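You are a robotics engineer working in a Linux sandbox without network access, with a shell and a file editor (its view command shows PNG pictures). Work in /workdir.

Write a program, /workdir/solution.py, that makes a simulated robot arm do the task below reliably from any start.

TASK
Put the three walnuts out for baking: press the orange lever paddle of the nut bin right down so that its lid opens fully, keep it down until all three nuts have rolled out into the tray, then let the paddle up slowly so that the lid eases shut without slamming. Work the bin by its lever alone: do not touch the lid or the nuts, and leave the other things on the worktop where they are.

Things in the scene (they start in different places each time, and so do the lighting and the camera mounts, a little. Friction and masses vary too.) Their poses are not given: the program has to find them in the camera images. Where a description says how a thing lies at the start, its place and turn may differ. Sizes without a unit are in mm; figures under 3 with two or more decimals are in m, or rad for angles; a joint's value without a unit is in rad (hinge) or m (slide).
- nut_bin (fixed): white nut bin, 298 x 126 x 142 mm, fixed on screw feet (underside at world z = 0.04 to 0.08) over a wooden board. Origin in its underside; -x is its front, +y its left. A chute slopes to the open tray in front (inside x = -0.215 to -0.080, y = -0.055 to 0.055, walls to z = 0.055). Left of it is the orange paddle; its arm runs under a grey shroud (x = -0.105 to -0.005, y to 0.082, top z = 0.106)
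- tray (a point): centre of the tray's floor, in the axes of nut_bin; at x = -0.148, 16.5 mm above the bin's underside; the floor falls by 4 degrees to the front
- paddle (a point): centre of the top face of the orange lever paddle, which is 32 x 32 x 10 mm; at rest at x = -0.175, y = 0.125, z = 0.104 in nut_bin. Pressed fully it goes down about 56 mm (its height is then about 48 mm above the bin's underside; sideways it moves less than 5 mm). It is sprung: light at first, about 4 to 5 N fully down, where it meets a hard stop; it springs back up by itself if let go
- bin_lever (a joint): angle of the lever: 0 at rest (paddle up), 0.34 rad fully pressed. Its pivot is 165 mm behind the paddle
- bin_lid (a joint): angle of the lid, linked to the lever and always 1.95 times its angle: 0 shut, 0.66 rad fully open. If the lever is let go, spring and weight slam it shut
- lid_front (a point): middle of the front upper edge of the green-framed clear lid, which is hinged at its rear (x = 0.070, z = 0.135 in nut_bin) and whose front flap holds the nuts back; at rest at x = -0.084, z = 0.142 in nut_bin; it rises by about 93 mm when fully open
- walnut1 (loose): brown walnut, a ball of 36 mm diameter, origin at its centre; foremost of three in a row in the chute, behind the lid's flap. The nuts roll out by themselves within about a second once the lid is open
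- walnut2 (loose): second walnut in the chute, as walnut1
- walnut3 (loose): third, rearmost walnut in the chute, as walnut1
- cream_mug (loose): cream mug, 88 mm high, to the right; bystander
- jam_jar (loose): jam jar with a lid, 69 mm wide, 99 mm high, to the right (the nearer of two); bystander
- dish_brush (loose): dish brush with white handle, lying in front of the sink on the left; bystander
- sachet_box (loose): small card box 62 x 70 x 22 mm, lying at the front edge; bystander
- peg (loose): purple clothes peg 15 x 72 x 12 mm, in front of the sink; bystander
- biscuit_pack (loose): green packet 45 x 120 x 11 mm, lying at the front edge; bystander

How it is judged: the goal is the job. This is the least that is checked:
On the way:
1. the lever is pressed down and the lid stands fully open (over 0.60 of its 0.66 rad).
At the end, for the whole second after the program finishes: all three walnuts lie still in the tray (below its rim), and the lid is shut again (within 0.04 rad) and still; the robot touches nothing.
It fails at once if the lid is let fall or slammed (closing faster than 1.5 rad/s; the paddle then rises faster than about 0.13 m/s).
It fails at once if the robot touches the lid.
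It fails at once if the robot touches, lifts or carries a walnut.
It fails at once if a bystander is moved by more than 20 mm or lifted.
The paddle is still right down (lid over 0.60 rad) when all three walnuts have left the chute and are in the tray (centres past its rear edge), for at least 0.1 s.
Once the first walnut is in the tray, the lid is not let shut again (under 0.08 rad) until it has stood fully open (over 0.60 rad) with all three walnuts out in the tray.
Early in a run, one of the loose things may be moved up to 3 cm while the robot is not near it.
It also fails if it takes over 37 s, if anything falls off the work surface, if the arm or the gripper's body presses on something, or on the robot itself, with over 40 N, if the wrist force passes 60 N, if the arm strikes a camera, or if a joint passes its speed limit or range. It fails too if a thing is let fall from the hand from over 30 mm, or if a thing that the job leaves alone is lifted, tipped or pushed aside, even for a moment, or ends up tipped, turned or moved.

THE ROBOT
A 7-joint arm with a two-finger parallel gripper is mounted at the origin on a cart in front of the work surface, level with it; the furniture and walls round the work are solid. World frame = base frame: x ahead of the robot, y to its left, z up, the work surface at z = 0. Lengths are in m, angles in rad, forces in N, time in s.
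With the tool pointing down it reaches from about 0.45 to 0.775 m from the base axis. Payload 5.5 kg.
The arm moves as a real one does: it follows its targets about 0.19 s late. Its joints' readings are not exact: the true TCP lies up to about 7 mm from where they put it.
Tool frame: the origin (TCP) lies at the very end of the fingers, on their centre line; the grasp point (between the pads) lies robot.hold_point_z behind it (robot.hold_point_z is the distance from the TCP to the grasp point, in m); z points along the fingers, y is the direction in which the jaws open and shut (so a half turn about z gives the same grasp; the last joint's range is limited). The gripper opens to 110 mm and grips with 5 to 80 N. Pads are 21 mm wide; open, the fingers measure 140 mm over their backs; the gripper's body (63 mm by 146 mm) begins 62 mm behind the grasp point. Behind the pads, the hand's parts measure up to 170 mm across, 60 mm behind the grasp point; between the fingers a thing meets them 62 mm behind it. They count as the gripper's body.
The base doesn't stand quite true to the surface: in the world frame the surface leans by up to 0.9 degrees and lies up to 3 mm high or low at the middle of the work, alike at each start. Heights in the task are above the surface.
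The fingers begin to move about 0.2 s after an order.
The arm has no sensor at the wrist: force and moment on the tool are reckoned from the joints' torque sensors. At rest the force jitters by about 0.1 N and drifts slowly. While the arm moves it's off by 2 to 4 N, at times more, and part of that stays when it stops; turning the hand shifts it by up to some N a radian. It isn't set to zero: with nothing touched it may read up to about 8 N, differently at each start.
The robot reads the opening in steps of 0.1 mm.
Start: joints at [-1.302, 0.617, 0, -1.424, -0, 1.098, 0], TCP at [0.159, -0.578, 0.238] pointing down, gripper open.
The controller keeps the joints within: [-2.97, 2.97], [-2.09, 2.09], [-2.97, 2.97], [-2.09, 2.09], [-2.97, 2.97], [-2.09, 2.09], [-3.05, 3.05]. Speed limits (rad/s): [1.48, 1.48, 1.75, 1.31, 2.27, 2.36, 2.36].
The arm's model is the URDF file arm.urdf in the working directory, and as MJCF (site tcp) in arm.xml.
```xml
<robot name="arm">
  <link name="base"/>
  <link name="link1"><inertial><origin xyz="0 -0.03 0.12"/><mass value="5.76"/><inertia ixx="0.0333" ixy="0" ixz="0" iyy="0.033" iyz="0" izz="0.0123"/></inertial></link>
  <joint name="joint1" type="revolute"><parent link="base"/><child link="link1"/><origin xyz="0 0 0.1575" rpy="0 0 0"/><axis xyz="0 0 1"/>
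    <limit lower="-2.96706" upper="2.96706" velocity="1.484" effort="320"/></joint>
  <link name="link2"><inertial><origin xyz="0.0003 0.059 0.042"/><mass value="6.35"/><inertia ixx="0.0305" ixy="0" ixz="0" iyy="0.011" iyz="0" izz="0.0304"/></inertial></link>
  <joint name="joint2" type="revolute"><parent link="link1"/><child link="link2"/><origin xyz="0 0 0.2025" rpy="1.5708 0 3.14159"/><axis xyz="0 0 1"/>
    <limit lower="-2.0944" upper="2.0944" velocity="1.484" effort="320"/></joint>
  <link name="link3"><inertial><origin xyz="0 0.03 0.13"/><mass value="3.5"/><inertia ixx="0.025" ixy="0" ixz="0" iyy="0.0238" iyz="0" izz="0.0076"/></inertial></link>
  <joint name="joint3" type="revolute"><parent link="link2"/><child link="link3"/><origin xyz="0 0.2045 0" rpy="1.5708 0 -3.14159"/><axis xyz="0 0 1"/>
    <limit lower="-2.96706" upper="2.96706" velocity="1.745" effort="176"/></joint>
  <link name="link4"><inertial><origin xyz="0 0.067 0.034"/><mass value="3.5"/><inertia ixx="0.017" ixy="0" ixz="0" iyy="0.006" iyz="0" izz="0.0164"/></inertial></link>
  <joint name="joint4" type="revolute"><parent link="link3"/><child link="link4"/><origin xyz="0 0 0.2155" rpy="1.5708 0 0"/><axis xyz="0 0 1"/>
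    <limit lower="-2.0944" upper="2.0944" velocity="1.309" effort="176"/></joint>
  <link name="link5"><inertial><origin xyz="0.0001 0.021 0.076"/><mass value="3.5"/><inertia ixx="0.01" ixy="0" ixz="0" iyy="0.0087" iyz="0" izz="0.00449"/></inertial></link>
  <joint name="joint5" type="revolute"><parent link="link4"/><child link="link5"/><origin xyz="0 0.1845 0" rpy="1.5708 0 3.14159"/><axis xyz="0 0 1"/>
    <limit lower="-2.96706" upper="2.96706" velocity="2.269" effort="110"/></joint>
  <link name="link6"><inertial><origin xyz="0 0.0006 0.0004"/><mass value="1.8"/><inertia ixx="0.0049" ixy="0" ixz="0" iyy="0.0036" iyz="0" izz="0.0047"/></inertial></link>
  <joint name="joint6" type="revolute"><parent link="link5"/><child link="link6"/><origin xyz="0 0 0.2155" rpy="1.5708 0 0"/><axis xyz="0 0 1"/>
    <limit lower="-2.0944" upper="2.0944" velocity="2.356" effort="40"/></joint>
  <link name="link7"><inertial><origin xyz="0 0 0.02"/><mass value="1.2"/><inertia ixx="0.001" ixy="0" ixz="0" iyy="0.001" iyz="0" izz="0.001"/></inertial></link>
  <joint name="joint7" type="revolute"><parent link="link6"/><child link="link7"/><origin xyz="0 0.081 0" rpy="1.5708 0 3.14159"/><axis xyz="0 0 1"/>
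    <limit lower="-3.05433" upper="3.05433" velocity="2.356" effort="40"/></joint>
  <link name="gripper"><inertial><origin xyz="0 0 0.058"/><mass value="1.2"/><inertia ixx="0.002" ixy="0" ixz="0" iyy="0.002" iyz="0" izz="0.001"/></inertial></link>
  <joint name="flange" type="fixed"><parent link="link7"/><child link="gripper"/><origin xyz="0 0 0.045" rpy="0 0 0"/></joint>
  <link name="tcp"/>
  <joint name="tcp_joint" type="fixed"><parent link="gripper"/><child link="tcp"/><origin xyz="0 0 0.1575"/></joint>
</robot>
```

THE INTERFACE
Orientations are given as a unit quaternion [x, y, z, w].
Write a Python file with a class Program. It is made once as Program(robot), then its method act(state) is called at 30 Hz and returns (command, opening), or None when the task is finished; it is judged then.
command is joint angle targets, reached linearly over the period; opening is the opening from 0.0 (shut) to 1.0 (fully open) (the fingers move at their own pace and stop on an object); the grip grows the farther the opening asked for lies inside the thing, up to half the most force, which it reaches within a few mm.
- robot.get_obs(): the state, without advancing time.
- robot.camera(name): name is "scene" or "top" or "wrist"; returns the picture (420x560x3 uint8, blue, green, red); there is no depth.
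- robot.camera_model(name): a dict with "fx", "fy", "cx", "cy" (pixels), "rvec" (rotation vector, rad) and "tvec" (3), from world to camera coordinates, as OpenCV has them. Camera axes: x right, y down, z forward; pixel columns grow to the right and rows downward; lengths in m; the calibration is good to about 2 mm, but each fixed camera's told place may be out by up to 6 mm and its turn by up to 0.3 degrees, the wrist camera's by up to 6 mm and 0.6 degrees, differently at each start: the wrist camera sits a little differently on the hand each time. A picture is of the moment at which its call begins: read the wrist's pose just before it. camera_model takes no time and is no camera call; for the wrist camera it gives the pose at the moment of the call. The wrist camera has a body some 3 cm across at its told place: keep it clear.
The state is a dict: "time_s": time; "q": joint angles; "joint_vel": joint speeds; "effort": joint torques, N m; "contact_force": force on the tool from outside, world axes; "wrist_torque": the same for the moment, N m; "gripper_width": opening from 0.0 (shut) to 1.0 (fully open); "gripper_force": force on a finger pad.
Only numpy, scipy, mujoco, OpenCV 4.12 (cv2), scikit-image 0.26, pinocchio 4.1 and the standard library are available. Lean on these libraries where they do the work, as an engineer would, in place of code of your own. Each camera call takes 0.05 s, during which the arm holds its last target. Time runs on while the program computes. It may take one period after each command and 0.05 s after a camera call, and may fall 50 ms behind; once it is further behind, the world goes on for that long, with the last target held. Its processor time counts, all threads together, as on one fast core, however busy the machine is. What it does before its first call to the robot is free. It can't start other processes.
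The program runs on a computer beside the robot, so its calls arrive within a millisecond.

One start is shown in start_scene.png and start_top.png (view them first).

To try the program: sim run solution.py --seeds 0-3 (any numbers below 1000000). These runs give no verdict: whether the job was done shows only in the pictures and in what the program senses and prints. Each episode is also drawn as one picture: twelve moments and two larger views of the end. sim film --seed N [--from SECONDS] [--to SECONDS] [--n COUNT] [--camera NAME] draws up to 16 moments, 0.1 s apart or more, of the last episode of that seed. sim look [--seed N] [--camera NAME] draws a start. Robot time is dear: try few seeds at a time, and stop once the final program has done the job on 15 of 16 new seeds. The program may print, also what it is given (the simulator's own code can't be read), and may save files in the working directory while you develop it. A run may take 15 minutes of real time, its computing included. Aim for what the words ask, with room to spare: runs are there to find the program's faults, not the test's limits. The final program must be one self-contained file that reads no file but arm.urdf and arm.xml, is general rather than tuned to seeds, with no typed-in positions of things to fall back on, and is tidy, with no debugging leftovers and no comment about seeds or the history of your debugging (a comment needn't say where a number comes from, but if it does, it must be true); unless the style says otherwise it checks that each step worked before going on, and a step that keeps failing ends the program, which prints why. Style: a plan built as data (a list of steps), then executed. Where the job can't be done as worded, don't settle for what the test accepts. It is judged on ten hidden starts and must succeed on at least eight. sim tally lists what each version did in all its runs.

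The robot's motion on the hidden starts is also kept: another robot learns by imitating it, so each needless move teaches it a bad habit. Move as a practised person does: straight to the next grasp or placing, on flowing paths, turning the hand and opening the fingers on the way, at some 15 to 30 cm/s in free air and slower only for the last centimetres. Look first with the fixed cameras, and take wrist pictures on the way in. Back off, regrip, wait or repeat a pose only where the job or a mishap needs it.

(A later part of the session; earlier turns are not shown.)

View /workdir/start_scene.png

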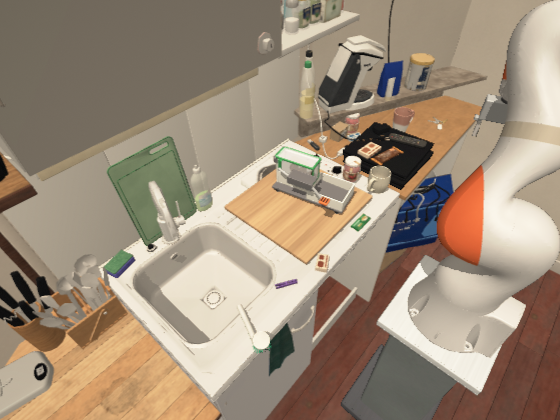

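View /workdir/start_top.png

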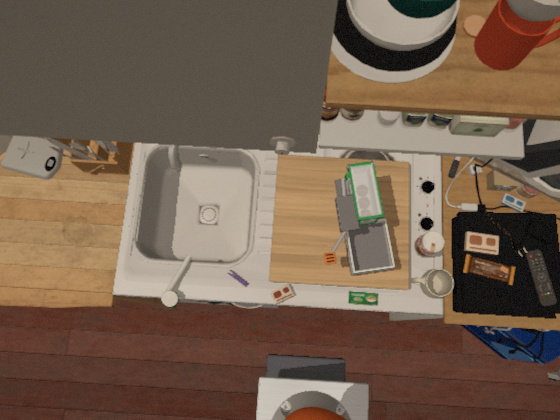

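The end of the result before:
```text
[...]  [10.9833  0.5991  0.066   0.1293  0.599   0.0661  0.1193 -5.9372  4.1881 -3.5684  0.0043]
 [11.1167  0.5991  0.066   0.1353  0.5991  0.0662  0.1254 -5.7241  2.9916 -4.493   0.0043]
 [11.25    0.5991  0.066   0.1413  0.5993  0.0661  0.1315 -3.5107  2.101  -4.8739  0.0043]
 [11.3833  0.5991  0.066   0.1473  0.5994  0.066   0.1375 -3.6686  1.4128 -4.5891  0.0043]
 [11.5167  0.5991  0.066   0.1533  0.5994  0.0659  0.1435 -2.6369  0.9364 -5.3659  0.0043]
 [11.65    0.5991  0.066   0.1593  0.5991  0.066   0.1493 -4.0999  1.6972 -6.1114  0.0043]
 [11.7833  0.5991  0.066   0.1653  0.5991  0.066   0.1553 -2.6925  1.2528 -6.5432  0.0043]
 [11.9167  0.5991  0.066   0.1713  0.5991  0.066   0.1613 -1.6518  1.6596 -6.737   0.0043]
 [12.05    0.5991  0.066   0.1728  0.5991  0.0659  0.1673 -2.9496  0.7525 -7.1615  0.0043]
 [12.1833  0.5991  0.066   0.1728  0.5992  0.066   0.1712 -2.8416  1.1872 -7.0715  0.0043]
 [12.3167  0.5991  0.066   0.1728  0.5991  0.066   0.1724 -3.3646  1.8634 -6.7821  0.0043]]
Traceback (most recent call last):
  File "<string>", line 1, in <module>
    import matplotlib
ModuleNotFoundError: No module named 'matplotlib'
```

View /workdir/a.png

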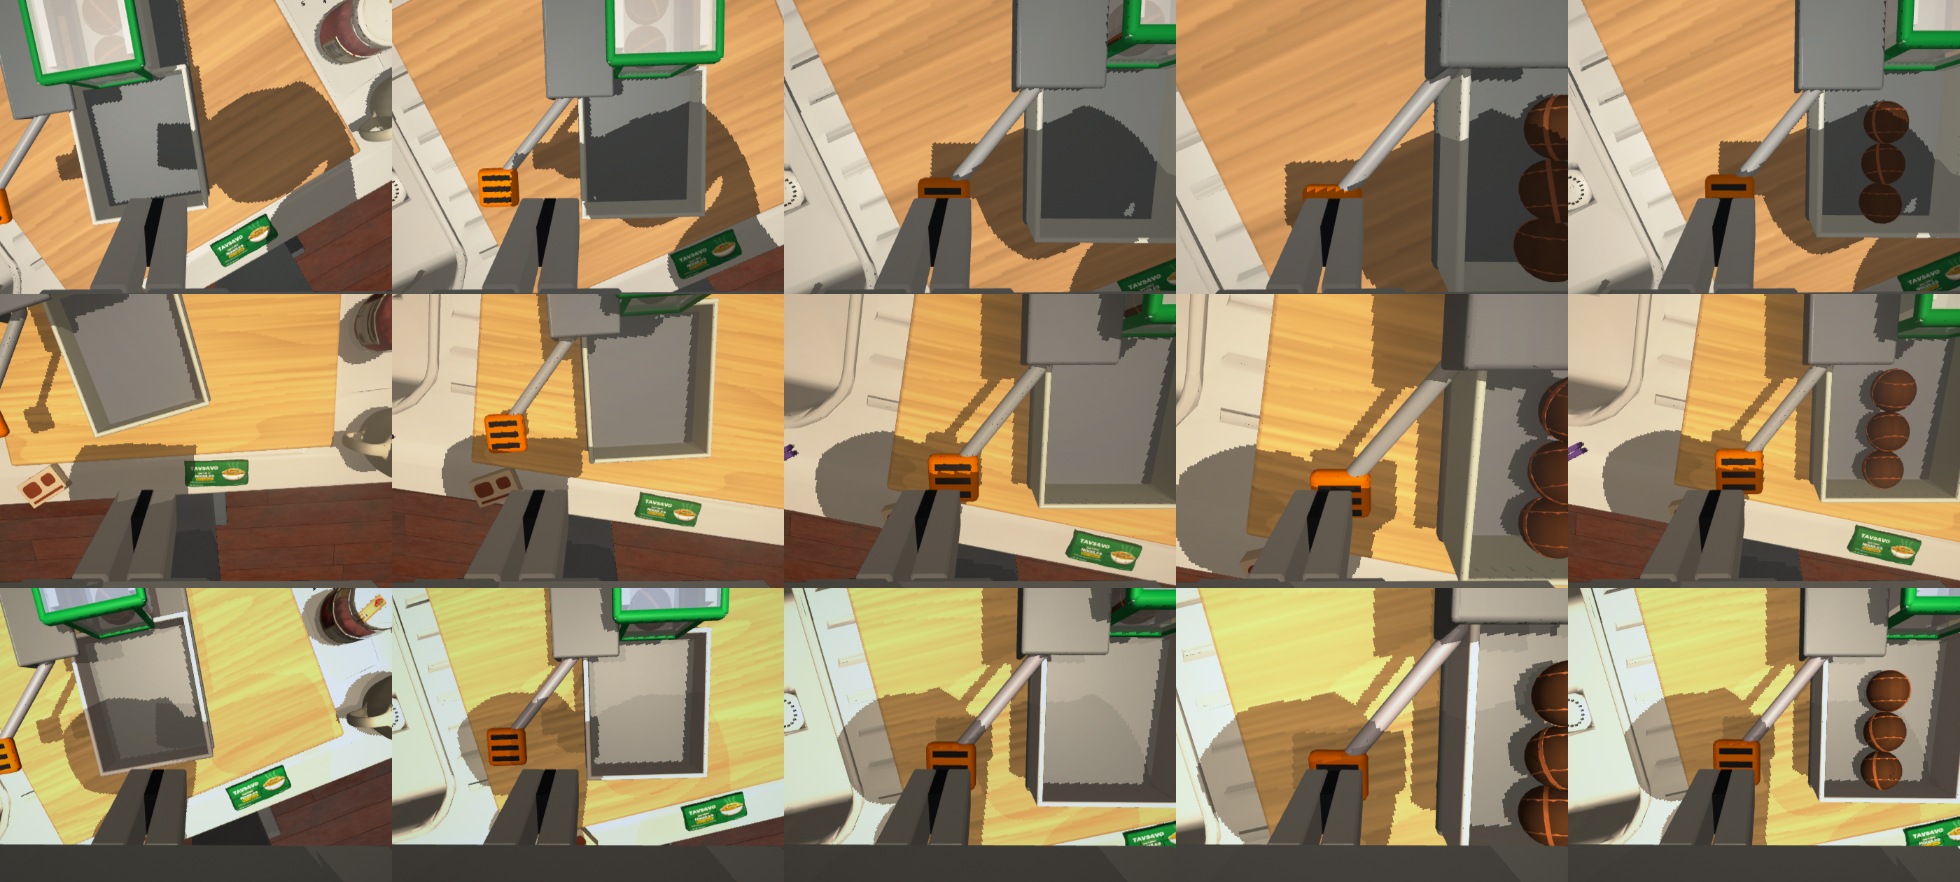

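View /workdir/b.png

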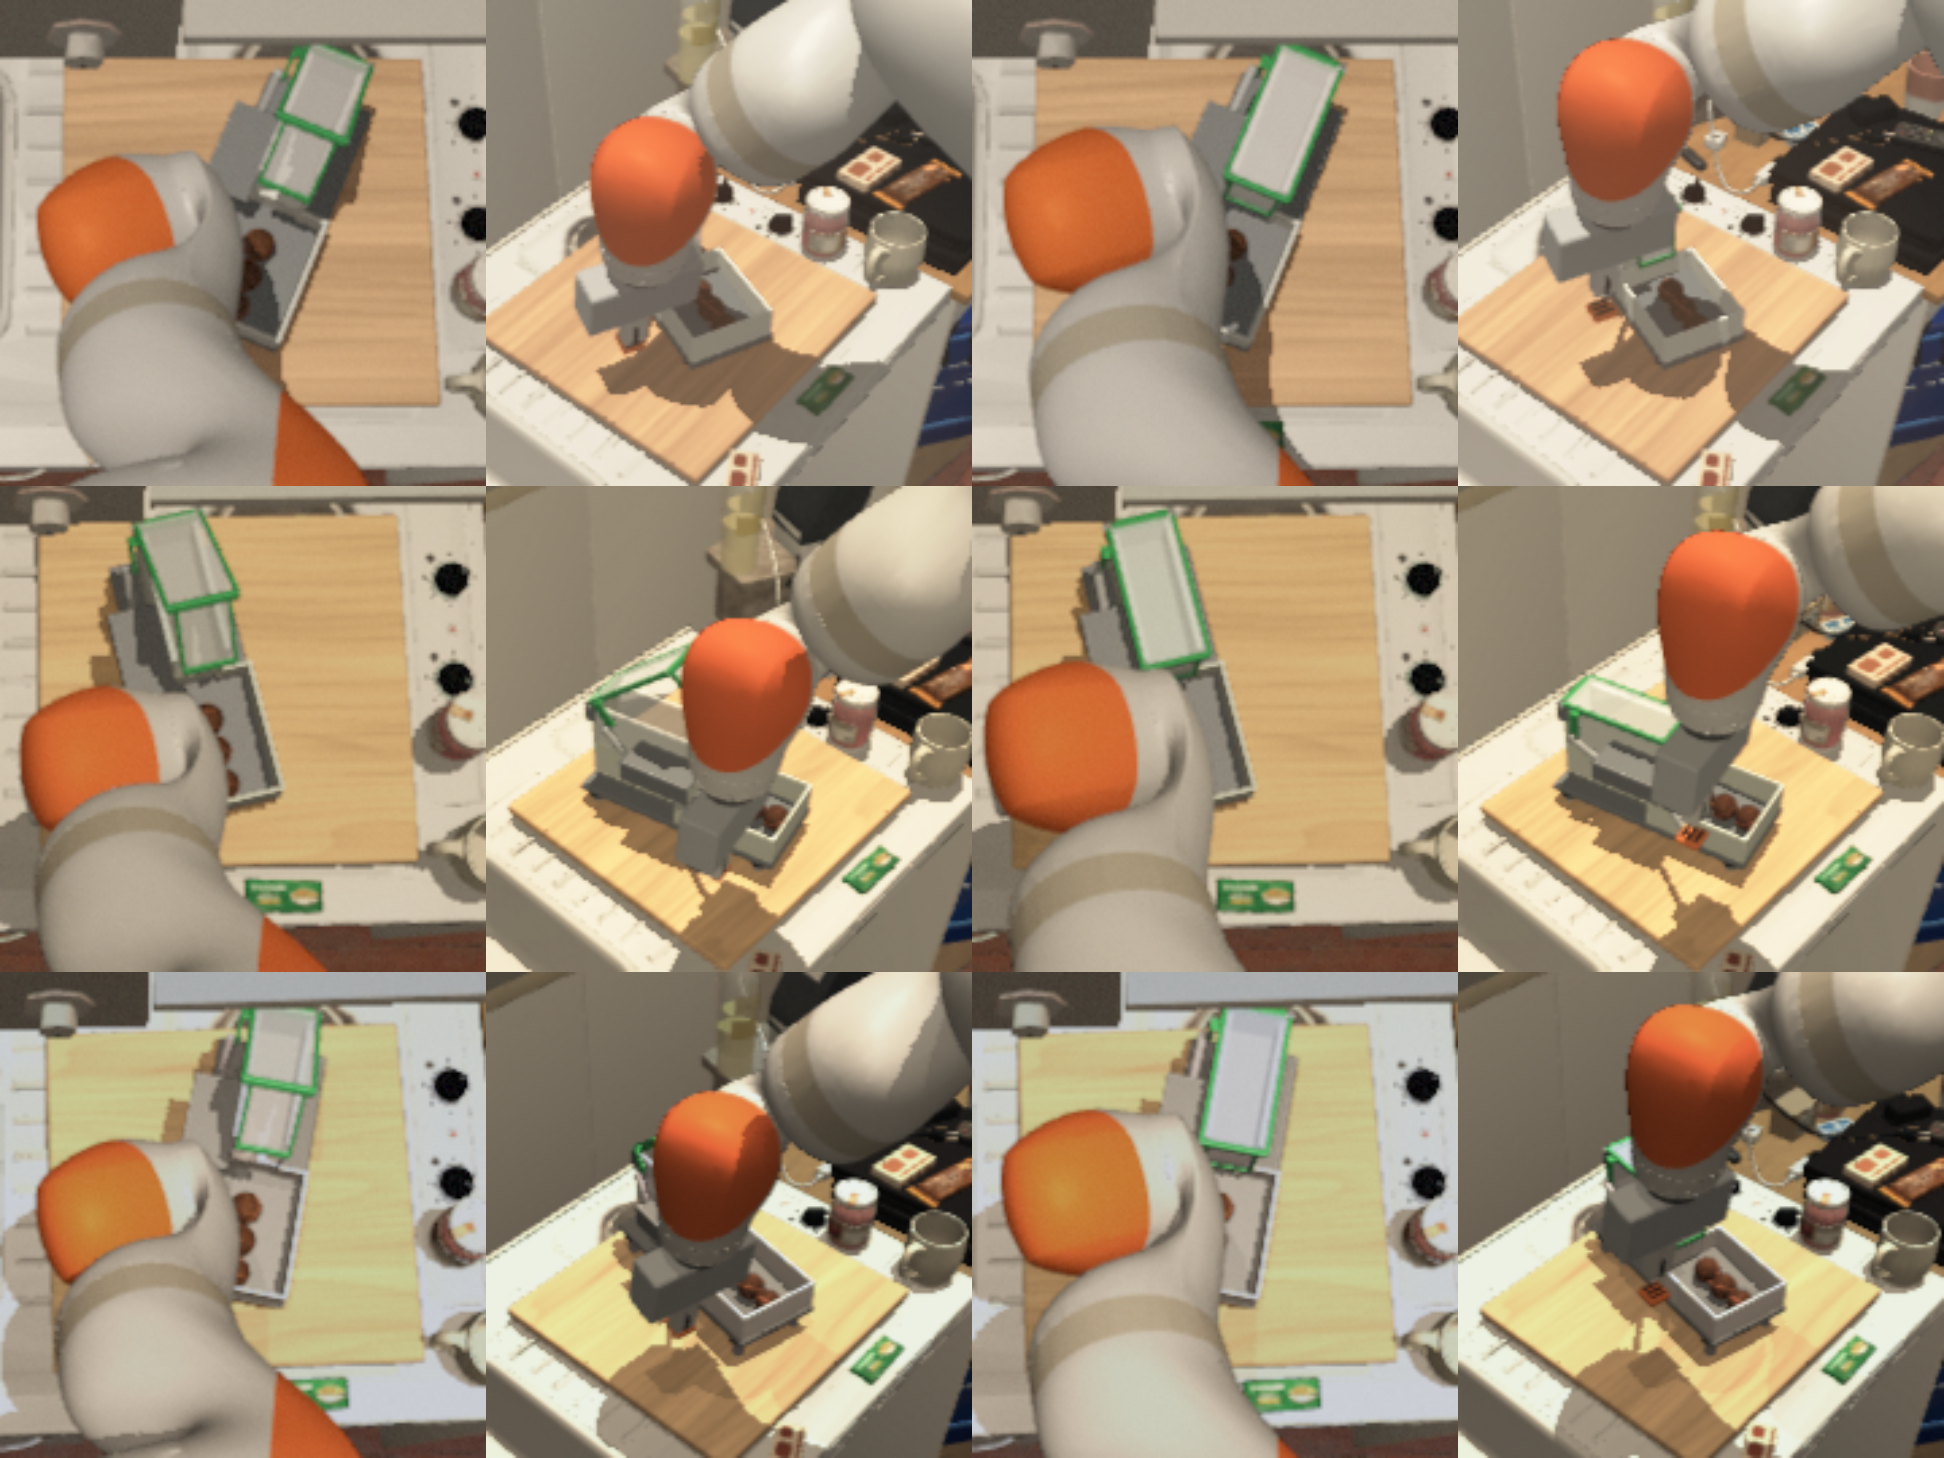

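```bash
cd /workdir; cat > solution.py <<'E'
"""Put the walnuts out: press the nut bin's paddle, hold it down, ease it up.

The job is the list PLAN at the end of this file. Program runs its steps in
order and checks each one before going on.
"""
from typing import Callable, NamedTuple, Optional

import cv2
import mujoco
import numpy as np
from scipy import ndimage, optimize
from scipy.interpolate import BPoly
from scipy.spatial.transform import Rotation, Slerp

cv2.setNumThreads(1)

PERIOD = 1 / 30
SHUT = 0.0
UP = np.array([0.0, 0.0, 1.0])


def box(x, y, z):
    """Corners of a box, given its limits along each axis."""
    return np.array([[i, j, k] for i in x for j in y for k in z])


def outline(x0, x1, half_width, z):
    """Points round a level rectangle."""
    corners = np.array([[x0, -half_width, z], [x1, -half_width, z],
                        [x1, half_width, z], [x0, half_width, z]])
    return np.concatenate([np.linspace(corners[i - 1], corners[i], n, endpoint=False)
                           for i, n in enumerate((16, 32, 16, 32))])


def turn(axis, angle):
    return Rotation.from_euler(axis, angle).as_matrix()


# The bin, in its own axes (m, rad).
LID_HEIGHT = 0.140
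LID_FRAME = outline(-0.081, 0.070, 0.032, LID_HEIGHT)
LID_PANE = outline(-0.066, 0.055, 0.017, LID_HEIGHT)
LID_HINGE = np.array([0.070, 0.0, 0.135])
PADDLE = np.array([-0.175, 0.125, 0.104])
PADDLE_BOX = box((-0.016, 0.016), (-0.016, 0.016), (-0.010, 0.0))
LEVER_PIVOT = np.array([-0.010, 0.125, 0.087])
LEVER_LENGTH = 0.165
STROKE = 0.34 * LEVER_LENGTH
TRAY_RIM = box((-0.215, -0.080), (-0.055, 0.055), (0.055,))
TRAY_FLOOR = np.array([-0.148, 0.0, 0.0165])
TRAY_SLOPE = np.tan(np.radians(4))
NUT_RADIUS = 0.018
NUT_COUNT = 3

# The hand, in tool axes.
OPEN_PADS = [box((-0.0105, 0.0105), (side * 0.055, side * 0.059), (-0.025, 0.0))
             for side in (-1, 1)]
FINGERTIPS = box((-0.0105, 0.0105), (-0.013, 0.013), (0.0,))

# The hand leans left so that the wrist camera sees the tray, and back, when
# the bin stands far off, so that the wrist keeps clear of the wall cupboard.
SIDE_LEAN = 0.20
BACK_LEAN_BY_REACH = ((0.48, 0.58), (0.0, 0.28))
AIM_OFFSET = np.array([-0.001, -0.003, 0.0])

# Speeds (m/s) and accelerations (m/s^2). Depths count along the paddle's
# stroke: 0 at first touch, STROKE at the hard stop, negative above the paddle.
TRAVEL_SPEED = 0.28
PRESS_SPEED = 0.06
CREEP_SPEED = 0.010
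RELEASE_SPEED = 0.045
LIFT_SPEED = 0.12
ACCELERATION = 0.5
BRAKING = 0.25
APPROACH_HEIGHT = 0.085
ENTRY_DEPTH = -0.015
CREEP_DEPTH = STROKE - 0.005
LIMIT_DEPTH = STROKE + 0.015
FREE_DEPTH = -0.006
CLEAR_DEPTH = -0.040
LOOK_DEPTH = -0.075

STOP_FORCE = 10.0
STOP_PRELOAD = 0.0004
LID_OPEN = 0.61
LID_SHUT = 0.04
TRIES = 3


# ---------------------------------------------------------------- vision

class Pose(NamedTuple):
    """Place and heading of an upright thing."""
    origin: np.ndarray
    yaw: float

    def place(self, points):
        return points @ turn("z", self.yaw).T + self.origin


class View:
    """A picture and the camera that took it."""

    def __init__(self, image, model, shift=np.zeros(3)):
        self.image = image
        self.K = np.array([[model["fx"], 0, model["cx"]],
                           [0, model["fy"], model["cy"]], [0, 0, 1]])
        self.R = cv2.Rodrigues(np.asarray(model["rvec"], float))[0]
        self.t = np.asarray(model["tvec"], float) + shift

    def to_camera(self, points):
        return points @ self.R.T + self.t

    def project(self, points, shift=0.0):
        rays = (self.to_camera(points) + shift) @ self.K.T
        return rays[..., :2] / rays[..., 2:]

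    def frames(self, pixels, margin):
        height, width = self.image.shape[:2]
        return np.all((pixels >= margin) & (pixels < np.array([width, height]) - margin), axis=-1)

    def sample(self, channel, points):
        pixels = self.project(points)
        return ndimage.map_coordinates(channel, [pixels[..., 1], pixels[..., 0]], order=1)

    def plan_view(self, channel, corner, cell, size):
        """The channel as it falls on a level grid that starts at corner."""
        warp = self.K @ np.c_[self.R[:, :2] * cell, self.to_camera(corner)]
        return cv2.warpPerspective(channel, warp, size,
                                   flags=cv2.INTER_LINEAR | cv2.WARP_INVERSE_MAP)


def greenness(image, blur):
    blue, green, red = cv2.split(image.astype(np.float32))
    excess = (green - np.maximum(red, blue)) / (green + 20)
    return cv2.GaussianBlur(np.clip(excess / 0.3, 0, 1), (0, 0), blur)


def warmth(image):
    """Near 0 for greys, near 1 for pure orange."""
    blue, _, red = cv2.split(image.astype(np.float32))
    return (red - blue) / (red + 5)


def silhouette(pixels):
    """Centre (column, row) and size of the convex hull of some pixels."""
    moments = cv2.moments(cv2.convexHull(np.asarray(pixels, np.float32)))
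    area = max(moments["m00"], 1e-6)
    return np.array([moments["m10"] / area, moments["m01"] / area, np.sqrt(area)])


def find_blob(view, mask, corners, reach):
    """Silhouette of the whole blob within reach pixels that is most like the given box."""
    expected = silhouette(view.project(corners))
    mask = cv2.morphologyEx(mask.astype(np.uint8), cv2.MORPH_OPEN, np.ones((3, 3), np.uint8))
    contours, _ = cv2.findContours(mask, cv2.RETR_EXTERNAL, cv2.CHAIN_APPROX_SIMPLE)
    # A contour runs through pixel centres, which makes its blob a pixel too small.
    blobs = [silhouette(c) + [0, 0, 1] for c in contours if view.frames(c, 1).all()]
    blobs = [b for b in blobs if abs(b[2] / expected[2] - 1) < 0.2
             and np.linalg.norm(b[:2] - expected[:2]) < reach]
    return min(blobs, key=lambda b: np.linalg.norm(b - expected), default=None)


def search_bin(views):
    """Rough pose of the bin: the best match of the lid's green frame over the worktop."""
    cell, half, size = 0.004, 25, (160, 210)
    corner = np.array([0.35, -0.42, 0.0])
    greens = [greenness(view.image, 1.0) for view in views]
    templates = {}
    for yaw in np.radians(np.arange(-72, 73, 6)):
        template = np.zeros((2 * half + 1, 2 * half + 1), np.float32)
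        for points, weight in ((LID_FRAME, 1), (LID_PANE, -1)):
            column, row, _ = np.rint(points @ turn("z", yaw).T / cell).astype(int).T + half
            np.add.at(template, (row, column), weight)
        templates[yaw] = template
    matches = []
    for height in (0.045, 0.060, 0.075):
        plane = corner + (height + LID_HEIGHT) * UP
        plan = sum(view.plan_view(green, plane, cell, size) for view, green in zip(views, greens))
        for yaw, template in templates.items():
            _, score, _, at = cv2.minMaxLoc(cv2.matchTemplate(plan, template, cv2.TM_CCORR))
            matches.append((score, Pose(corner + np.r_[(np.array(at) + half) * cell, height], yaw)))
    return max(matches, key=lambda match: match[0])[1]


def fit_bin(views, pose):
    """Refine a pose on the lid's frame; with a single view its height is kept."""
    steps = np.diag([0.004, 0.004, 0.008, 0.05])[[0, 1, 2, 3] if len(views) > 1 else [0, 1, 3]]
    start = np.r_[pose.origin, pose.yaw]
    greens = [greenness(view.image, 1.2) for view in views]

    def moved(x):
        values = start + x @ steps
        return Pose(values[:3], values[3])

    def cost(x):
        frame = moved(x).place(LID_FRAME)
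        return -np.mean([view.sample(green, frame) for view, green in zip(views, greens)])

    simplex = np.vstack([np.zeros(len(steps)), np.eye(len(steps))])
    options = {"initial_simplex": simplex, "xatol": 0.05, "fatol": 1e-3}
    return moved(optimize.minimize(cost, simplex[0], method="Nelder-Mead", options=options).x)


def frame_contrast(view, pose):
    """How much greener the lid's frame is than its pane, were the bin at this pose."""
    green = greenness(view.image, 0.5)
    return (view.sample(green, pose.place(LID_FRAME)).mean()
            - view.sample(green, pose.place(LID_PANE)).mean())


def lid_angle(view, pose):
    """Opening of the lid, from where its green frame lies in the picture."""
    angles = np.arange(-0.10, 0.80, 0.005)
    hinged = (LID_FRAME - LID_HINGE) @ turn("y", angles[:, None]).transpose(0, 2, 1) + LID_HINGE
    scores = view.sample(greenness(view.image, 1.0), pose.place(hinged)).mean(axis=1)
    return angles[np.argmax(scores)]


def wrist_camera_shift(view, position, rotation):
    """Error in the wrist camera's told place, from the open hand's black pads; None if unseen."""
    pads = [pad @ rotation.T + position for pad in OPEN_PADS]
    brightness = view.image.max(axis=2)
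    for darkest in (50, 65, 80):
        blobs = [find_blob(view, brightness < darkest, pad, 45) for pad in pads]
        if any(blob is None for blob in blobs):
            continue
        fit = optimize.least_squares(
            lambda shift: np.concatenate([silhouette(view.project(pad, shift * 0.001)) - blob
                                          for pad, blob in zip(pads, blobs)]),
            np.full(3, 0.1), diff_step=0.1)
        if np.abs(fit.fun).max() < 3:
            return fit.x * 0.001
    return None


def fit_paddle(sightings, rough):
    """Pose of the bin that best explains the paddle's silhouettes and the rough pose."""
    prior_weight = 1 / 0.008

    def residuals(x):
        offset = x - rough.origin
        corners = rough.place(PADDLE + PADDLE_BOX) + offset
        errors = [(silhouette(view.project(corners)) - blob) * [1, 1, 0.5]
                  for view, blob in sightings]
        return np.concatenate(errors + [offset * prior_weight])

    return Pose(optimize.least_squares(residuals, rough.origin, diff_step=None, x_scale=0.001,
                                       jac=lambda x: optimize.approx_fprime(x, residuals, 2e-4),
                                       max_nfev=6).x, rough.yaw)


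def find_nuts(view, pose):
    """Centres, in the bin's axes, of the walnuts that are seen in the tray."""
    x, y = np.mgrid[-0.203:-0.084:0.001, -0.043:0.044:0.001].reshape(2, -1)
    z = TRAY_FLOOR[2] + (x - TRAY_FLOOR[0]) * TRAY_SLOPE + NUT_RADIUS
    spots = np.c_[x, y, z]
    centres = pose.place(spots)
    opening = np.zeros(view.image.shape[:2], np.uint8)
    rim = cv2.convexHull(np.rint(view.project(pose.place(TRAY_RIM))).astype(np.int32))
    cv2.fillConvexPoly(opening, rim, 1)
    brown = cv2.medianBlur(opening * (warmth(view.image) > 0.42), 5)
    radii = view.K[0, 0] * NUT_RADIUS / view.to_camera(centres)[:, 2]
    fill = view.sample(cv2.distanceTransform(brown, cv2.DIST_L2, 5), centres) / radii
    nuts = []
    while fill.max() > 0.65:
        nuts.append(spots[np.argmax(fill)])
        fill[np.linalg.norm(spots - nuts[-1], axis=1) < 1.6 * NUT_RADIUS] = 0
    return np.array(nuts)


# ---------------------------------------------------------------- motion

class Kinematics:
    """The arm's model. The third joint stays put, which keeps the elbow up."""
    MOVING = [0, 1, 3, 4, 5, 6]

    def __init__(self):
        self.model = mujoco.MjModel.from_xml_path("arm.xml")
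        self.data = mujoco.MjData(self.model)
        self.tcp = self.data.site("tcp")

    def forward(self, q):
        self.data.qpos[:] = q
        mujoco.mj_kinematics(self.model, self.data)
        return self.tcp.xpos.copy(), self.tcp.xmat.reshape(3, 3).copy()

    def inverse(self, position, rotation, near):
        q = near.copy()
        jacobian = np.zeros((6, self.model.nv))
        for _ in range(3):
            at, facing = self.forward(q)
            mujoco.mj_comPos(self.model, self.data)
            mujoco.mj_jacSite(self.model, self.data, jacobian[:3], jacobian[3:], self.tcp.id)
            error = np.r_[position - at, Rotation.from_matrix(rotation @ facing.T).as_rotvec()]
            q[self.MOVING] += np.linalg.lstsq(jacobian[:, self.MOVING], error, rcond=1e-3)[0]
        low, high = self.model.jnt_range.T
        return np.clip(q, low + 0.01, high - 0.01)


class Job:
    """Actions and checks that the plan is made of.

    An action is a generator of joint targets, one a period. A check returns
    None if all is well, or else says what is wrong.
    """

    def __init__(self, robot):
        self.robot = robot
        self.arm = Kinematics()
        self.state = None
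        self.target = None           # joint target last sent
        self.interval = PERIOD       # time since the command before
        self.speed = 0.0             # along the present path
        self.depth = None            # of the target, along the paddle's stroke
        self.camera_shift = np.zeros(3)
        self.fixed_views = []
        self.bin_in_top = None       # the bin's pose as the top camera alone has it
        self.bin_rough = None        # ... as both fixed cameras have it
        self.bin = None              # ... as the wrist camera has corrected it
        self.bin_aimed = None        # ... as the hand follows it, smoothly
        self.back_lean = 0.0
        self.hand = None             # rotation of the hand for pressing
        self.sightings = []
        self.free_force = 0.0
        self.on_stop = False
        self.nuts = []
        self.nuts_still = False

    def update(self, state):
        if self.state is None:
            self.target = np.array(state["q"], float)
        else:
            self.interval = np.clip(state["time_s"] - self.state["time_s"], PERIOD, 3 * PERIOD)
        self.state = state

    # Sensing

    def look(self, camera):
        model = self.robot.camera_model(camera)
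        shift = self.camera_shift if camera == "wrist" else np.zeros(3)
        return View(self.robot.camera(camera), model, shift)

    def upward_force(self):
        return self.state["contact_force"][2]

    def lid(self):
        return lid_angle(self.look("top"), self.bin_in_top)

    def paddle_in_sight(self):
        """Whether a wrist picture taken now should show the whole paddle."""
        view = View(self.fixed_views[0].image, self.robot.camera_model("wrist"), self.camera_shift)
        corners = self.bin.place(PADDLE + PADDLE_BOX)
        tcp, _ = self.arm.forward(self.state["q"])
        return (0.055 < np.linalg.norm(tcp - self.bin.place(PADDLE)) < 0.16
                and view.frames(view.project(corners), 20).all())

    def sight_paddle(self):
        view = self.look("wrist")
        blob = find_blob(view, warmth(view.image) > 0.80, self.bin.place(PADDLE + PADDLE_BOX), 55)
        if blob is not None:
            self.sightings.append((view, blob))
            self.bin = fit_paddle(self.sightings, self.bin_rough)

    # Moving

    def stroke_point(self, depth, pose):
        """Where the TCP is when the fingertips have pushed the paddle in by depth."""
        swing = turn("y", -max(depth, 0.0) / LEVER_LENGTH)
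        point = LEVER_PIVOT + swing @ (PADDLE + AIM_OFFSET - LEVER_PIVOT)
        point += max(-depth, 0.0) * np.array([-np.sin(self.back_lean), 0, np.cos(self.back_lean)])
        normal = turn("z", pose.yaw) @ swing @ UP
        lowest_corner = (FINGERTIPS @ self.hand.T @ normal).min()
        return pose.place(point) - UP * lowest_corner / normal[2]

    def follow_bin(self):
        """Let the aim glide to the latest estimate of the bin's place."""
        gap = self.bin.origin - self.bin_aimed.origin
        self.bin_aimed = Pose(self.bin.origin - gap * np.exp(-self.interval / 0.15), self.bin.yaw)

    def command(self, position, rotation):
        self.target = self.arm.inverse(position, rotation, self.target)
        return self.target

    def advance(self, remaining, top_speed, end_speed):
        """Distance to cover this period, gathering speed and braking evenly."""
        self.speed = min(self.speed + ACCELERATION * self.interval, top_speed,
                         np.sqrt(end_speed ** 2 + 2 * BRAKING * remaining))
        return min(self.speed * self.interval, remaining)

    def slide(self, depth, top_speed, end_speed=0.0):
        """Move along the paddle's stroke to the given depth."""
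        while abs(depth - self.depth) > 1e-6:
            gap = depth - self.depth
            self.depth += np.sign(gap) * self.advance(abs(gap), top_speed, end_speed)
            self.follow_bin()
            yield self.command(self.stroke_point(self.depth, self.bin_aimed), self.hand)
        self.speed = min(self.speed, end_speed)

    def wait(self, seconds):
        self.speed = 0.0
        until = self.state["time_s"] + seconds
        while self.state["time_s"] < until:
            yield self.target

    def approach_path(self, start):
        """Curve that swings round the arm's base and bends down onto the paddle."""
        above = self.stroke_point(-APPROACH_HEIGHT, self.bin_rough)
        middle = (start + above) / 2
        middle[:2] *= np.mean(np.hypot(*np.c_[start, above][:2])) / np.hypot(*middle[:2])
        entry = self.stroke_point(ENTRY_DEPTH, self.bin_rough)
        curve = BPoly(np.array([start, middle, above, above, entry])[:, None], [0, 1])
        points = curve(np.linspace(0, 1, 400))
        return points, np.r_[0, np.cumsum(np.linalg.norm(np.diff(points, axis=0), axis=1))]

    # Actions

    def find_bin(self):
        self.fixed_views = [self.look("top"), self.look("scene")]
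        if self.state["gripper_width"] > 0.99:
            shift = wrist_camera_shift(self.look("wrist"), *self.arm.forward(self.state["q"]))
            if shift is not None:
                self.camera_shift = shift
        self.bin_rough = fit_bin(self.fixed_views, search_bin(self.fixed_views))
        self.bin_in_top = fit_bin(self.fixed_views[:1], self.bin_rough)
        self.bin = self.bin_aimed = self.bin_rough
        self.back_lean = np.interp(self.bin.place(PADDLE)[0], *BACK_LEAN_BY_REACH)
        self.hand = (turn("z", self.bin.yaw) @ turn("x", -SIDE_LEAN)
                     @ turn("y", np.pi - self.back_lean))
        yield self.target

    def reach(self):
        """Go to just above the paddle, correcting the aim by wrist pictures on the way."""
        start, facing = self.arm.forward(self.target)
        points, lengths = self.approach_path(start)
        turning = Slerp([0, 1], Rotation.from_matrix([facing, self.hand]))
        covered, next_picture, forces = 0.0, 0.0, []
        while covered < lengths[-1] - 1e-6:
            if self.state["time_s"] >= next_picture and self.paddle_in_sight():
                next_picture = self.state["time_s"] + 0.25
                self.sight_paddle()
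            covered += self.advance(lengths[-1] - covered, TRAVEL_SPEED, PRESS_SPEED)
            self.follow_bin()
            position = np.array([np.interp(covered, lengths, axis) for axis in points.T])
            position += self.bin_aimed.origin - self.bin_rough.origin
            turned = np.sin(np.pi / 2 * min(covered / (0.9 * lengths[-1]), 1.0))
            forces.append(self.upward_force())
            yield self.command(position, turning(turned).as_matrix())
        self.depth = ENTRY_DEPTH
        self.free_force = np.median(forces[-9:])

    def aim_again(self):
        """Back off far enough to see the paddle, and take a fresh picture of it."""
        self.speed = 0.0
        yield from self.let_up(LOOK_DEPTH)
        yield from self.wait(0.4)
        self.sightings = []
        self.sight_paddle()
        self.free_force = self.upward_force()

    def press(self):
        """Push the paddle in, slowly at the last, until the hard stop is felt."""
        self.on_stop = False
        legs = [(max(self.depth, CREEP_DEPTH), PRESS_SPEED, CREEP_SPEED),
                (LIMIT_DEPTH, CREEP_SPEED, 0.0)]
        for leg in legs:
            for target in self.slide(*leg):
                if self.upward_force() - self.free_force > STOP_FORCE:
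                    yield from self.rest_on_stop()
                    return
                yield target

    def rest_on_stop(self):
        """Take back the target's lead over the arm, leaving a light preload."""
        tcp, _ = self.arm.forward(self.state["q"])
        lead = tcp[2] - self.stroke_point(self.depth, self.bin_aimed)[2]
        self.depth += STOP_PRELOAD - lead
        self.on_stop = True
        self.command(self.stroke_point(self.depth, self.bin_aimed), self.hand)
        yield from self.wait(0.15)

    def prepare_new_press(self):
        """If the paddle was missed, aim afresh; a partly open lid is kept open."""
        if self.lid() < 0.15:
            yield from self.aim_again()
        else:
            self.free_force = max(self.free_force, self.upward_force() - STOP_FORCE / 2)

    def watch_tray(self, seconds, tolerance):
        """Keep still until two pictures in a row show all the nuts in the same places."""
        until = self.state["time_s"] + seconds
        before = []
        while True:
            self.nuts = find_nuts(self.look("wrist"), self.bin)
            self.nuts_still = len(before) == len(self.nuts) == NUT_COUNT and all(
                np.linalg.norm(before - nut, axis=1).min() < tolerance for nut in self.nuts)
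            if self.nuts_still or self.state["time_s"] > until:
                return
            before = self.nuts
            yield from self.wait(0.25)

    def hold(self):
        yield from self.watch_tray(1.5, NUT_RADIUS)

    def let_up(self, depth=CLEAR_DEPTH):
        """Let the paddle rise slowly, then lift the fingers clear of it."""
        yield from self.slide(min(self.depth, FREE_DEPTH), RELEASE_SPEED, RELEASE_SPEED)
        yield from self.slide(depth, LIFT_SPEED)

    def see_nuts_settle(self):
        yield from self.watch_tray(2.0, 0.0025)

    # Checks

    def bin_found(self):
        contrast = min(frame_contrast(view, self.bin_rough) for view in self.fixed_views)
        if contrast < 0.15:
            return "the lid's green frame was not found by both fixed cameras"

    def paddle_sighted(self):
        if not self.sightings:
            return "the wrist camera did not see the paddle"

    def lid_open(self):
        angle = self.lid()
        if not self.on_stop:
            return f"the hard stop was not felt (lid at {angle:.2f} rad)"
        if angle < LID_OPEN:
            return f"the lid is only {angle:.2f} rad open"

    def nuts_in_tray(self):
        if len(self.nuts) != NUT_COUNT:
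            return f"{len(self.nuts)} nuts are seen in the tray"
        if not self.nuts_still:
            return "the nuts are still rolling"

    def lid_shut(self):
        angle = self.lid()
        if angle > LID_SHUT:
            return f"the lid is still {angle:.2f} rad open"

    def pause(self):
        yield from self.wait(0.3)


# ---------------------------------------------------------------- the plan

class Step(NamedTuple):
    name: str
    action: Callable
    check: Callable
    retry: Optional[tuple] = None    # actions for a further try; the same action if None


PLAN = [
    Step("find the bin", Job.find_bin, Job.bin_found),
    Step("reach for the paddle", Job.reach, Job.paddle_sighted, retry=(Job.aim_again,)),
    Step("press the paddle right down", Job.press, Job.lid_open,
         retry=(Job.prepare_new_press, Job.press)),
    Step("hold it until the nuts are out", Job.hold, Job.nuts_in_tray),
    Step("ease the lid shut", Job.let_up, Job.lid_shut, retry=(Job.pause,)),
    Step("see the nuts at rest", Job.see_nuts_settle, Job.nuts_in_tray),
]


class Program:
    def __init__(self, robot):
        self.job = Job(robot)
        self.targets = self.execute(PLAN)

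    def execute(self, plan):
        for step in plan:
            actions = (step.action,)
            for _ in range(TRIES):
                for action in actions:
                    yield from action(self.job)
                fault = step.check(self.job)
                if fault is None:
                    break
                print(f"{step.name}: {fault}")
                actions = step.retry or actions
            else:
                print(f"Giving up after {TRIES} tries to {step.name}.")
                if self.job.depth is not None:
                    yield from self.job.let_up()
                    yield from self.job.pause()
                return
        print("Done: three walnuts are in the tray and the lid is shut.")

    def act(self, state):
        self.job.update(state)
        target = next(self.targets, None)
        return None if target is None else (target, SHUT)
E
cat > off.py <<'E'
import pickle,time
from solution import *
np.set_printoptions(precision=4,suppress=True,linewidth=150)
K=Kinematics();S=[]
for i in range(12):
    d=pickle.load(open(f'data/g{i}.pkl','rb'))
    vs=[View(*d[n]) for n in('top','scene')];t=time.process_time()
    p=fit_bin(vs,search_bin(vs));pt=fit_bin(vs[:1],p)
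    w=View(*d['wrist']);sh=wrist_camera_shift(w,*K.forward(d['st']['q']));S.append(sh);t=time.process_time()-t
    pos,R=K.forward(d['st']['q']);pads=[pad@R.T+pos for pad in OPEN_PADS]
    res=[[None if (b:=find_blob(w,w.image.max(2)<th,pad,45)) is None else (silhouette(w.project(pad,sh if sh is not None else 0))-b).round(1) for pad in pads] for th in (50,)]
    print(i,p.origin,round(p.yaw,3),[round(float(frame_contrast(v,p)),2) for v in vs],round(lid_angle(vs[0],pt),3),sh,res,round(t,3))
print(np.mean([s for s in S if s is not None],0))
for i,sd in enumerate((1,0,5)):
    d=pickle.load(open(f'data/g{sd}.pkl','rb'));vs=[View(*d[n]) for n in('top','scene')];p=fit_bin(vs,search_bin(vs));pt=fit_bin(vs[:1],p)
    pose,log,pics=pickle.load(open(f'data/e{i}.pkl','rb'))
    print(sd,pose,p,[round(lid_angle(View(x[2],x[3]),pt),3) for x in pics if x[0]=='top'],'stop',log[:,6].min()-p.place(PADDLE)[2])
    si=[]
    for x in [x for x in pics if x[0]=='wrist']:
        v=View(x[2],x[3],S[sd] if S[sd] is not None else 0)
        if x[1]['time_s']<4.5:
            b=find_blob(v,warmth(v.image)>.8,p.place(PADDLE+PADDLE_BOX),55)
            if b is not None:
                si.append((v,b));t=time.process_time();f=fit_paddle(si,p);print('  ',b,silhouette(v.project(f.place(PADDLE+PADDLE_BOX))),f.origin-p.origin,time.process_time()-t)
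        else: t=time.process_time();print('  nuts',find_nuts(v,f).ravel(),time.process_time()-t)
E
python3 off.py
```

```text
0 [0.6952 0.0019 0.0508] 0.221 [0.67, 0.66] -0.005 [-0.0038  0.0032 -0.0008] [[None, array([ 0.2, -0.4,  0.3])]] 0.043
1 [ 0.712  -0.1166  0.0394] -0.393 [0.51, 0.44] -0.04 [ 0.0021  0.0042 -0.0015] [[array([-0.6,  1.2,  2.2]), array([ 0.4, -1.3,  0.4])]] 0.035
2 [ 0.655  -0.1494  0.0735] -0.026 [0.61, 0.67] -0.025 [ 0.0004  0.0009 -0.0031] [[array([-0.7,  0.6,  2.4]), array([ 0.4, -0.7,  0.4])]] 0.036
3 [ 0.6659 -0.185   0.0588] -0.344 [0.51, 0.58] -0.04 [0.0012 0.0044 0.002 ] [[array([-0.7, -1.4,  2.1]), array([0.5, 1.4, 0.9])]] 0.037
4 [ 0.7131 -0.0937  0.0645] -0.221 [0.59, 0.53] -0.005 [ 0.0018 -0.0044  0.0009] [[array([-0.5, -0.6,  2. ]), array([0.3, 0.5, 0.2])]] 0.036
5 [ 0.7001 -0.016   0.0821] -0.363 [0.59, 0.61] 0.0 [ 0.0003 -0.0017  0.0037] [[array([1. , 6.1, 6.3]), array([ 0.1, -1. ,  0.3])]] 0.041
6 [0.7004 0.0174 0.0655] -0.266 [0.57, 0.62] -0.035 [-0.0013  0.0012 -0.0017] [[array([-0.5,  0.7,  2.1]), array([ 0.3, -0.7, -0. ])]] 0.036
7 [ 0.6934 -0.1613  0.0581] -0.162 [0.62, 0.62] -0.025 [ 0.0021  0.002  -0.0047] [[array([-0.6,  0.8,  1.9]), array([ 0.4, -0.8,  0.4])]] 0.037
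8 [ 0.685  -0.0012  0.0601] 0.113 [0.65, 0.63] -0.02 [-0.0018  0.0022 -0.001 ] [[array([-0.7, -1.1,  2.6]), array([0.4, 1.1, 0.2])]] 0.037
9 [ 0.6682 -0.0582  0.0592] 0.105 [0.59, 0.58] -0.035 [ 0.0028  0.0009 -0.0019] [[None, array([ 0.5, -1.1,  1.1])]] 0.035
10 [ 0.6536 -0.0311  0.0652] -0.393 [0.63, 0.62] -0.02 [0.0021 0.0045 0.0032] [[array([-0.2,  2.2,  4.1]), array([0.2, 0.9, 0.5])]] 0.041
11 [ 0.697  -0.1166  0.0758] -0.309 [0.61, 0.56] -0.02 [-0.0036  0.0032  0.0032] [[array([-0.6,  0.8,  2.4]), array([ 0.4, -0.9,  0.2])]] 0.036
[ 0.0002  0.0017 -0.0001]
1 [ 0.7119 -0.1171  0.0386 -0.3982] Pose(origin=array([ 0.712 , -0.1166,  0.0394]), yaw=np.float64(-0.3932855982185223)) [np.float64(0.66), np.float64(0.675), np.float64(0.675), np.float64(-0.04)] stop -0.0581814889144778
   [ 95.7219 273.293   54.3339] [ 95.8028 273.2643  57.6538] [ 0.0006  0.0078 -0.0083] 0.00157300199999999
   [151.8144 267.5598  55.6443] [150.8187 267.9517  58.6662] [ 0.0006  0.006  -0.0065] 0.001523152000000083
   [210.4635 262.2151  51.3339] [208.6103 267.4347  61.4456] [ 0.0019  0.0049 -0.0068] 0.001688962000000016
  nuts [-0.201  -0.007   0.0308 -0.127  -0.01    0.036  -0.165  -0.009   0.0333] 0.002584183000000184
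  nuts [-0.165  -0.01    0.0333 -0.127  -0.01    0.036  -0.203  -0.01    0.0307] 0.00240988200000003
  nuts [-0.165  -0.01    0.0333 -0.203  -0.01    0.0307 -0.127  -0.01    0.036 ] 0.0023085119999999293
  nuts [-0.201  -0.006   0.0308 -0.127  -0.006   0.036  -0.164  -0.007   0.0334] 0.0022896329999999576
0 [0.6952 0.0019 0.051  0.2209] Pose(origin=array([0.6952, 0.0019, 0.0508]), yaw=np.float64(0.22133306925564997)) [np.float64(0.665), np.float64(0.675), np.float64(0.675), np.float64(0.0)] stop -0.06384475578557877
   [102.2406 185.482   55.5206] [102.2072 185.5412  58.2844] [ 0.0035 -0.0044 -0.0136] 0.0018888420000000572
   [162.251  198.4423  55.909 ] [161.3506 198.5009  58.7151] [ 0.0042 -0.0058 -0.0116] 0.0015870019999999485
   [222.0912 225.0069  57.7847] [220.9809 225.1319  61.1054] [ 0.005  -0.007  -0.0092] 0.0018711719999999765
   [243.0795 259.4888  66.3146] [240.8142 261.0796  72.7406] [ 0.0052 -0.0073 -0.0101] 0.0023644830000000283
  nuts [-0.196  -0.014   0.0311 -0.164  -0.007   0.0334 -0.129   0.001   0.0358] 0.002599373000000016
  nuts [-0.197  -0.013   0.0311 -0.164  -0.006   0.0334] 0.0024571129999999552
  nuts [-0.197  -0.013   0.0311 -0.168  -0.007   0.0331] 0.0023772029999999944
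  nuts [-0.201  -0.005   0.0308 -0.163  -0.005   0.0335 -0.125  -0.005   0.0361] 0.002440562999999951
5 [ 0.7131 -0.0937  0.0648 -0.2246] Pose(origin=array([ 0.7001, -0.016 ,  0.0821]), yaw=np.float64(-0.3632168799233621)) [np.float64(0.795), np.float64(0.795), np.float64(0.795), np.float64(0.795)] stop -0.08248515839007892
  nuts [-0.198  -0.03    0.031  -0.164  -0.04    0.0334 -0.105   0.041   0.0375 -0.122  -0.043   0.0363] 0.002781393000000021
  nuts [-0.199  -0.028   0.0309 -0.163  -0.039   0.0335 -0.105   0.041   0.0375 -0.122  -0.043   0.0363] 0.00262704299999994
  nuts [-0.199  -0.028   0.0309 -0.163  -0.039   0.0335 -0.105   0.041   0.0375 -0.122  -0.043   0.0363] 0.0026424830000000288
  nuts [-0.156  -0.032   0.0339 -0.193  -0.016   0.0314 -0.122  -0.043   0.0363 -0.108   0.042   0.0373] 0.0024817130000001075
```

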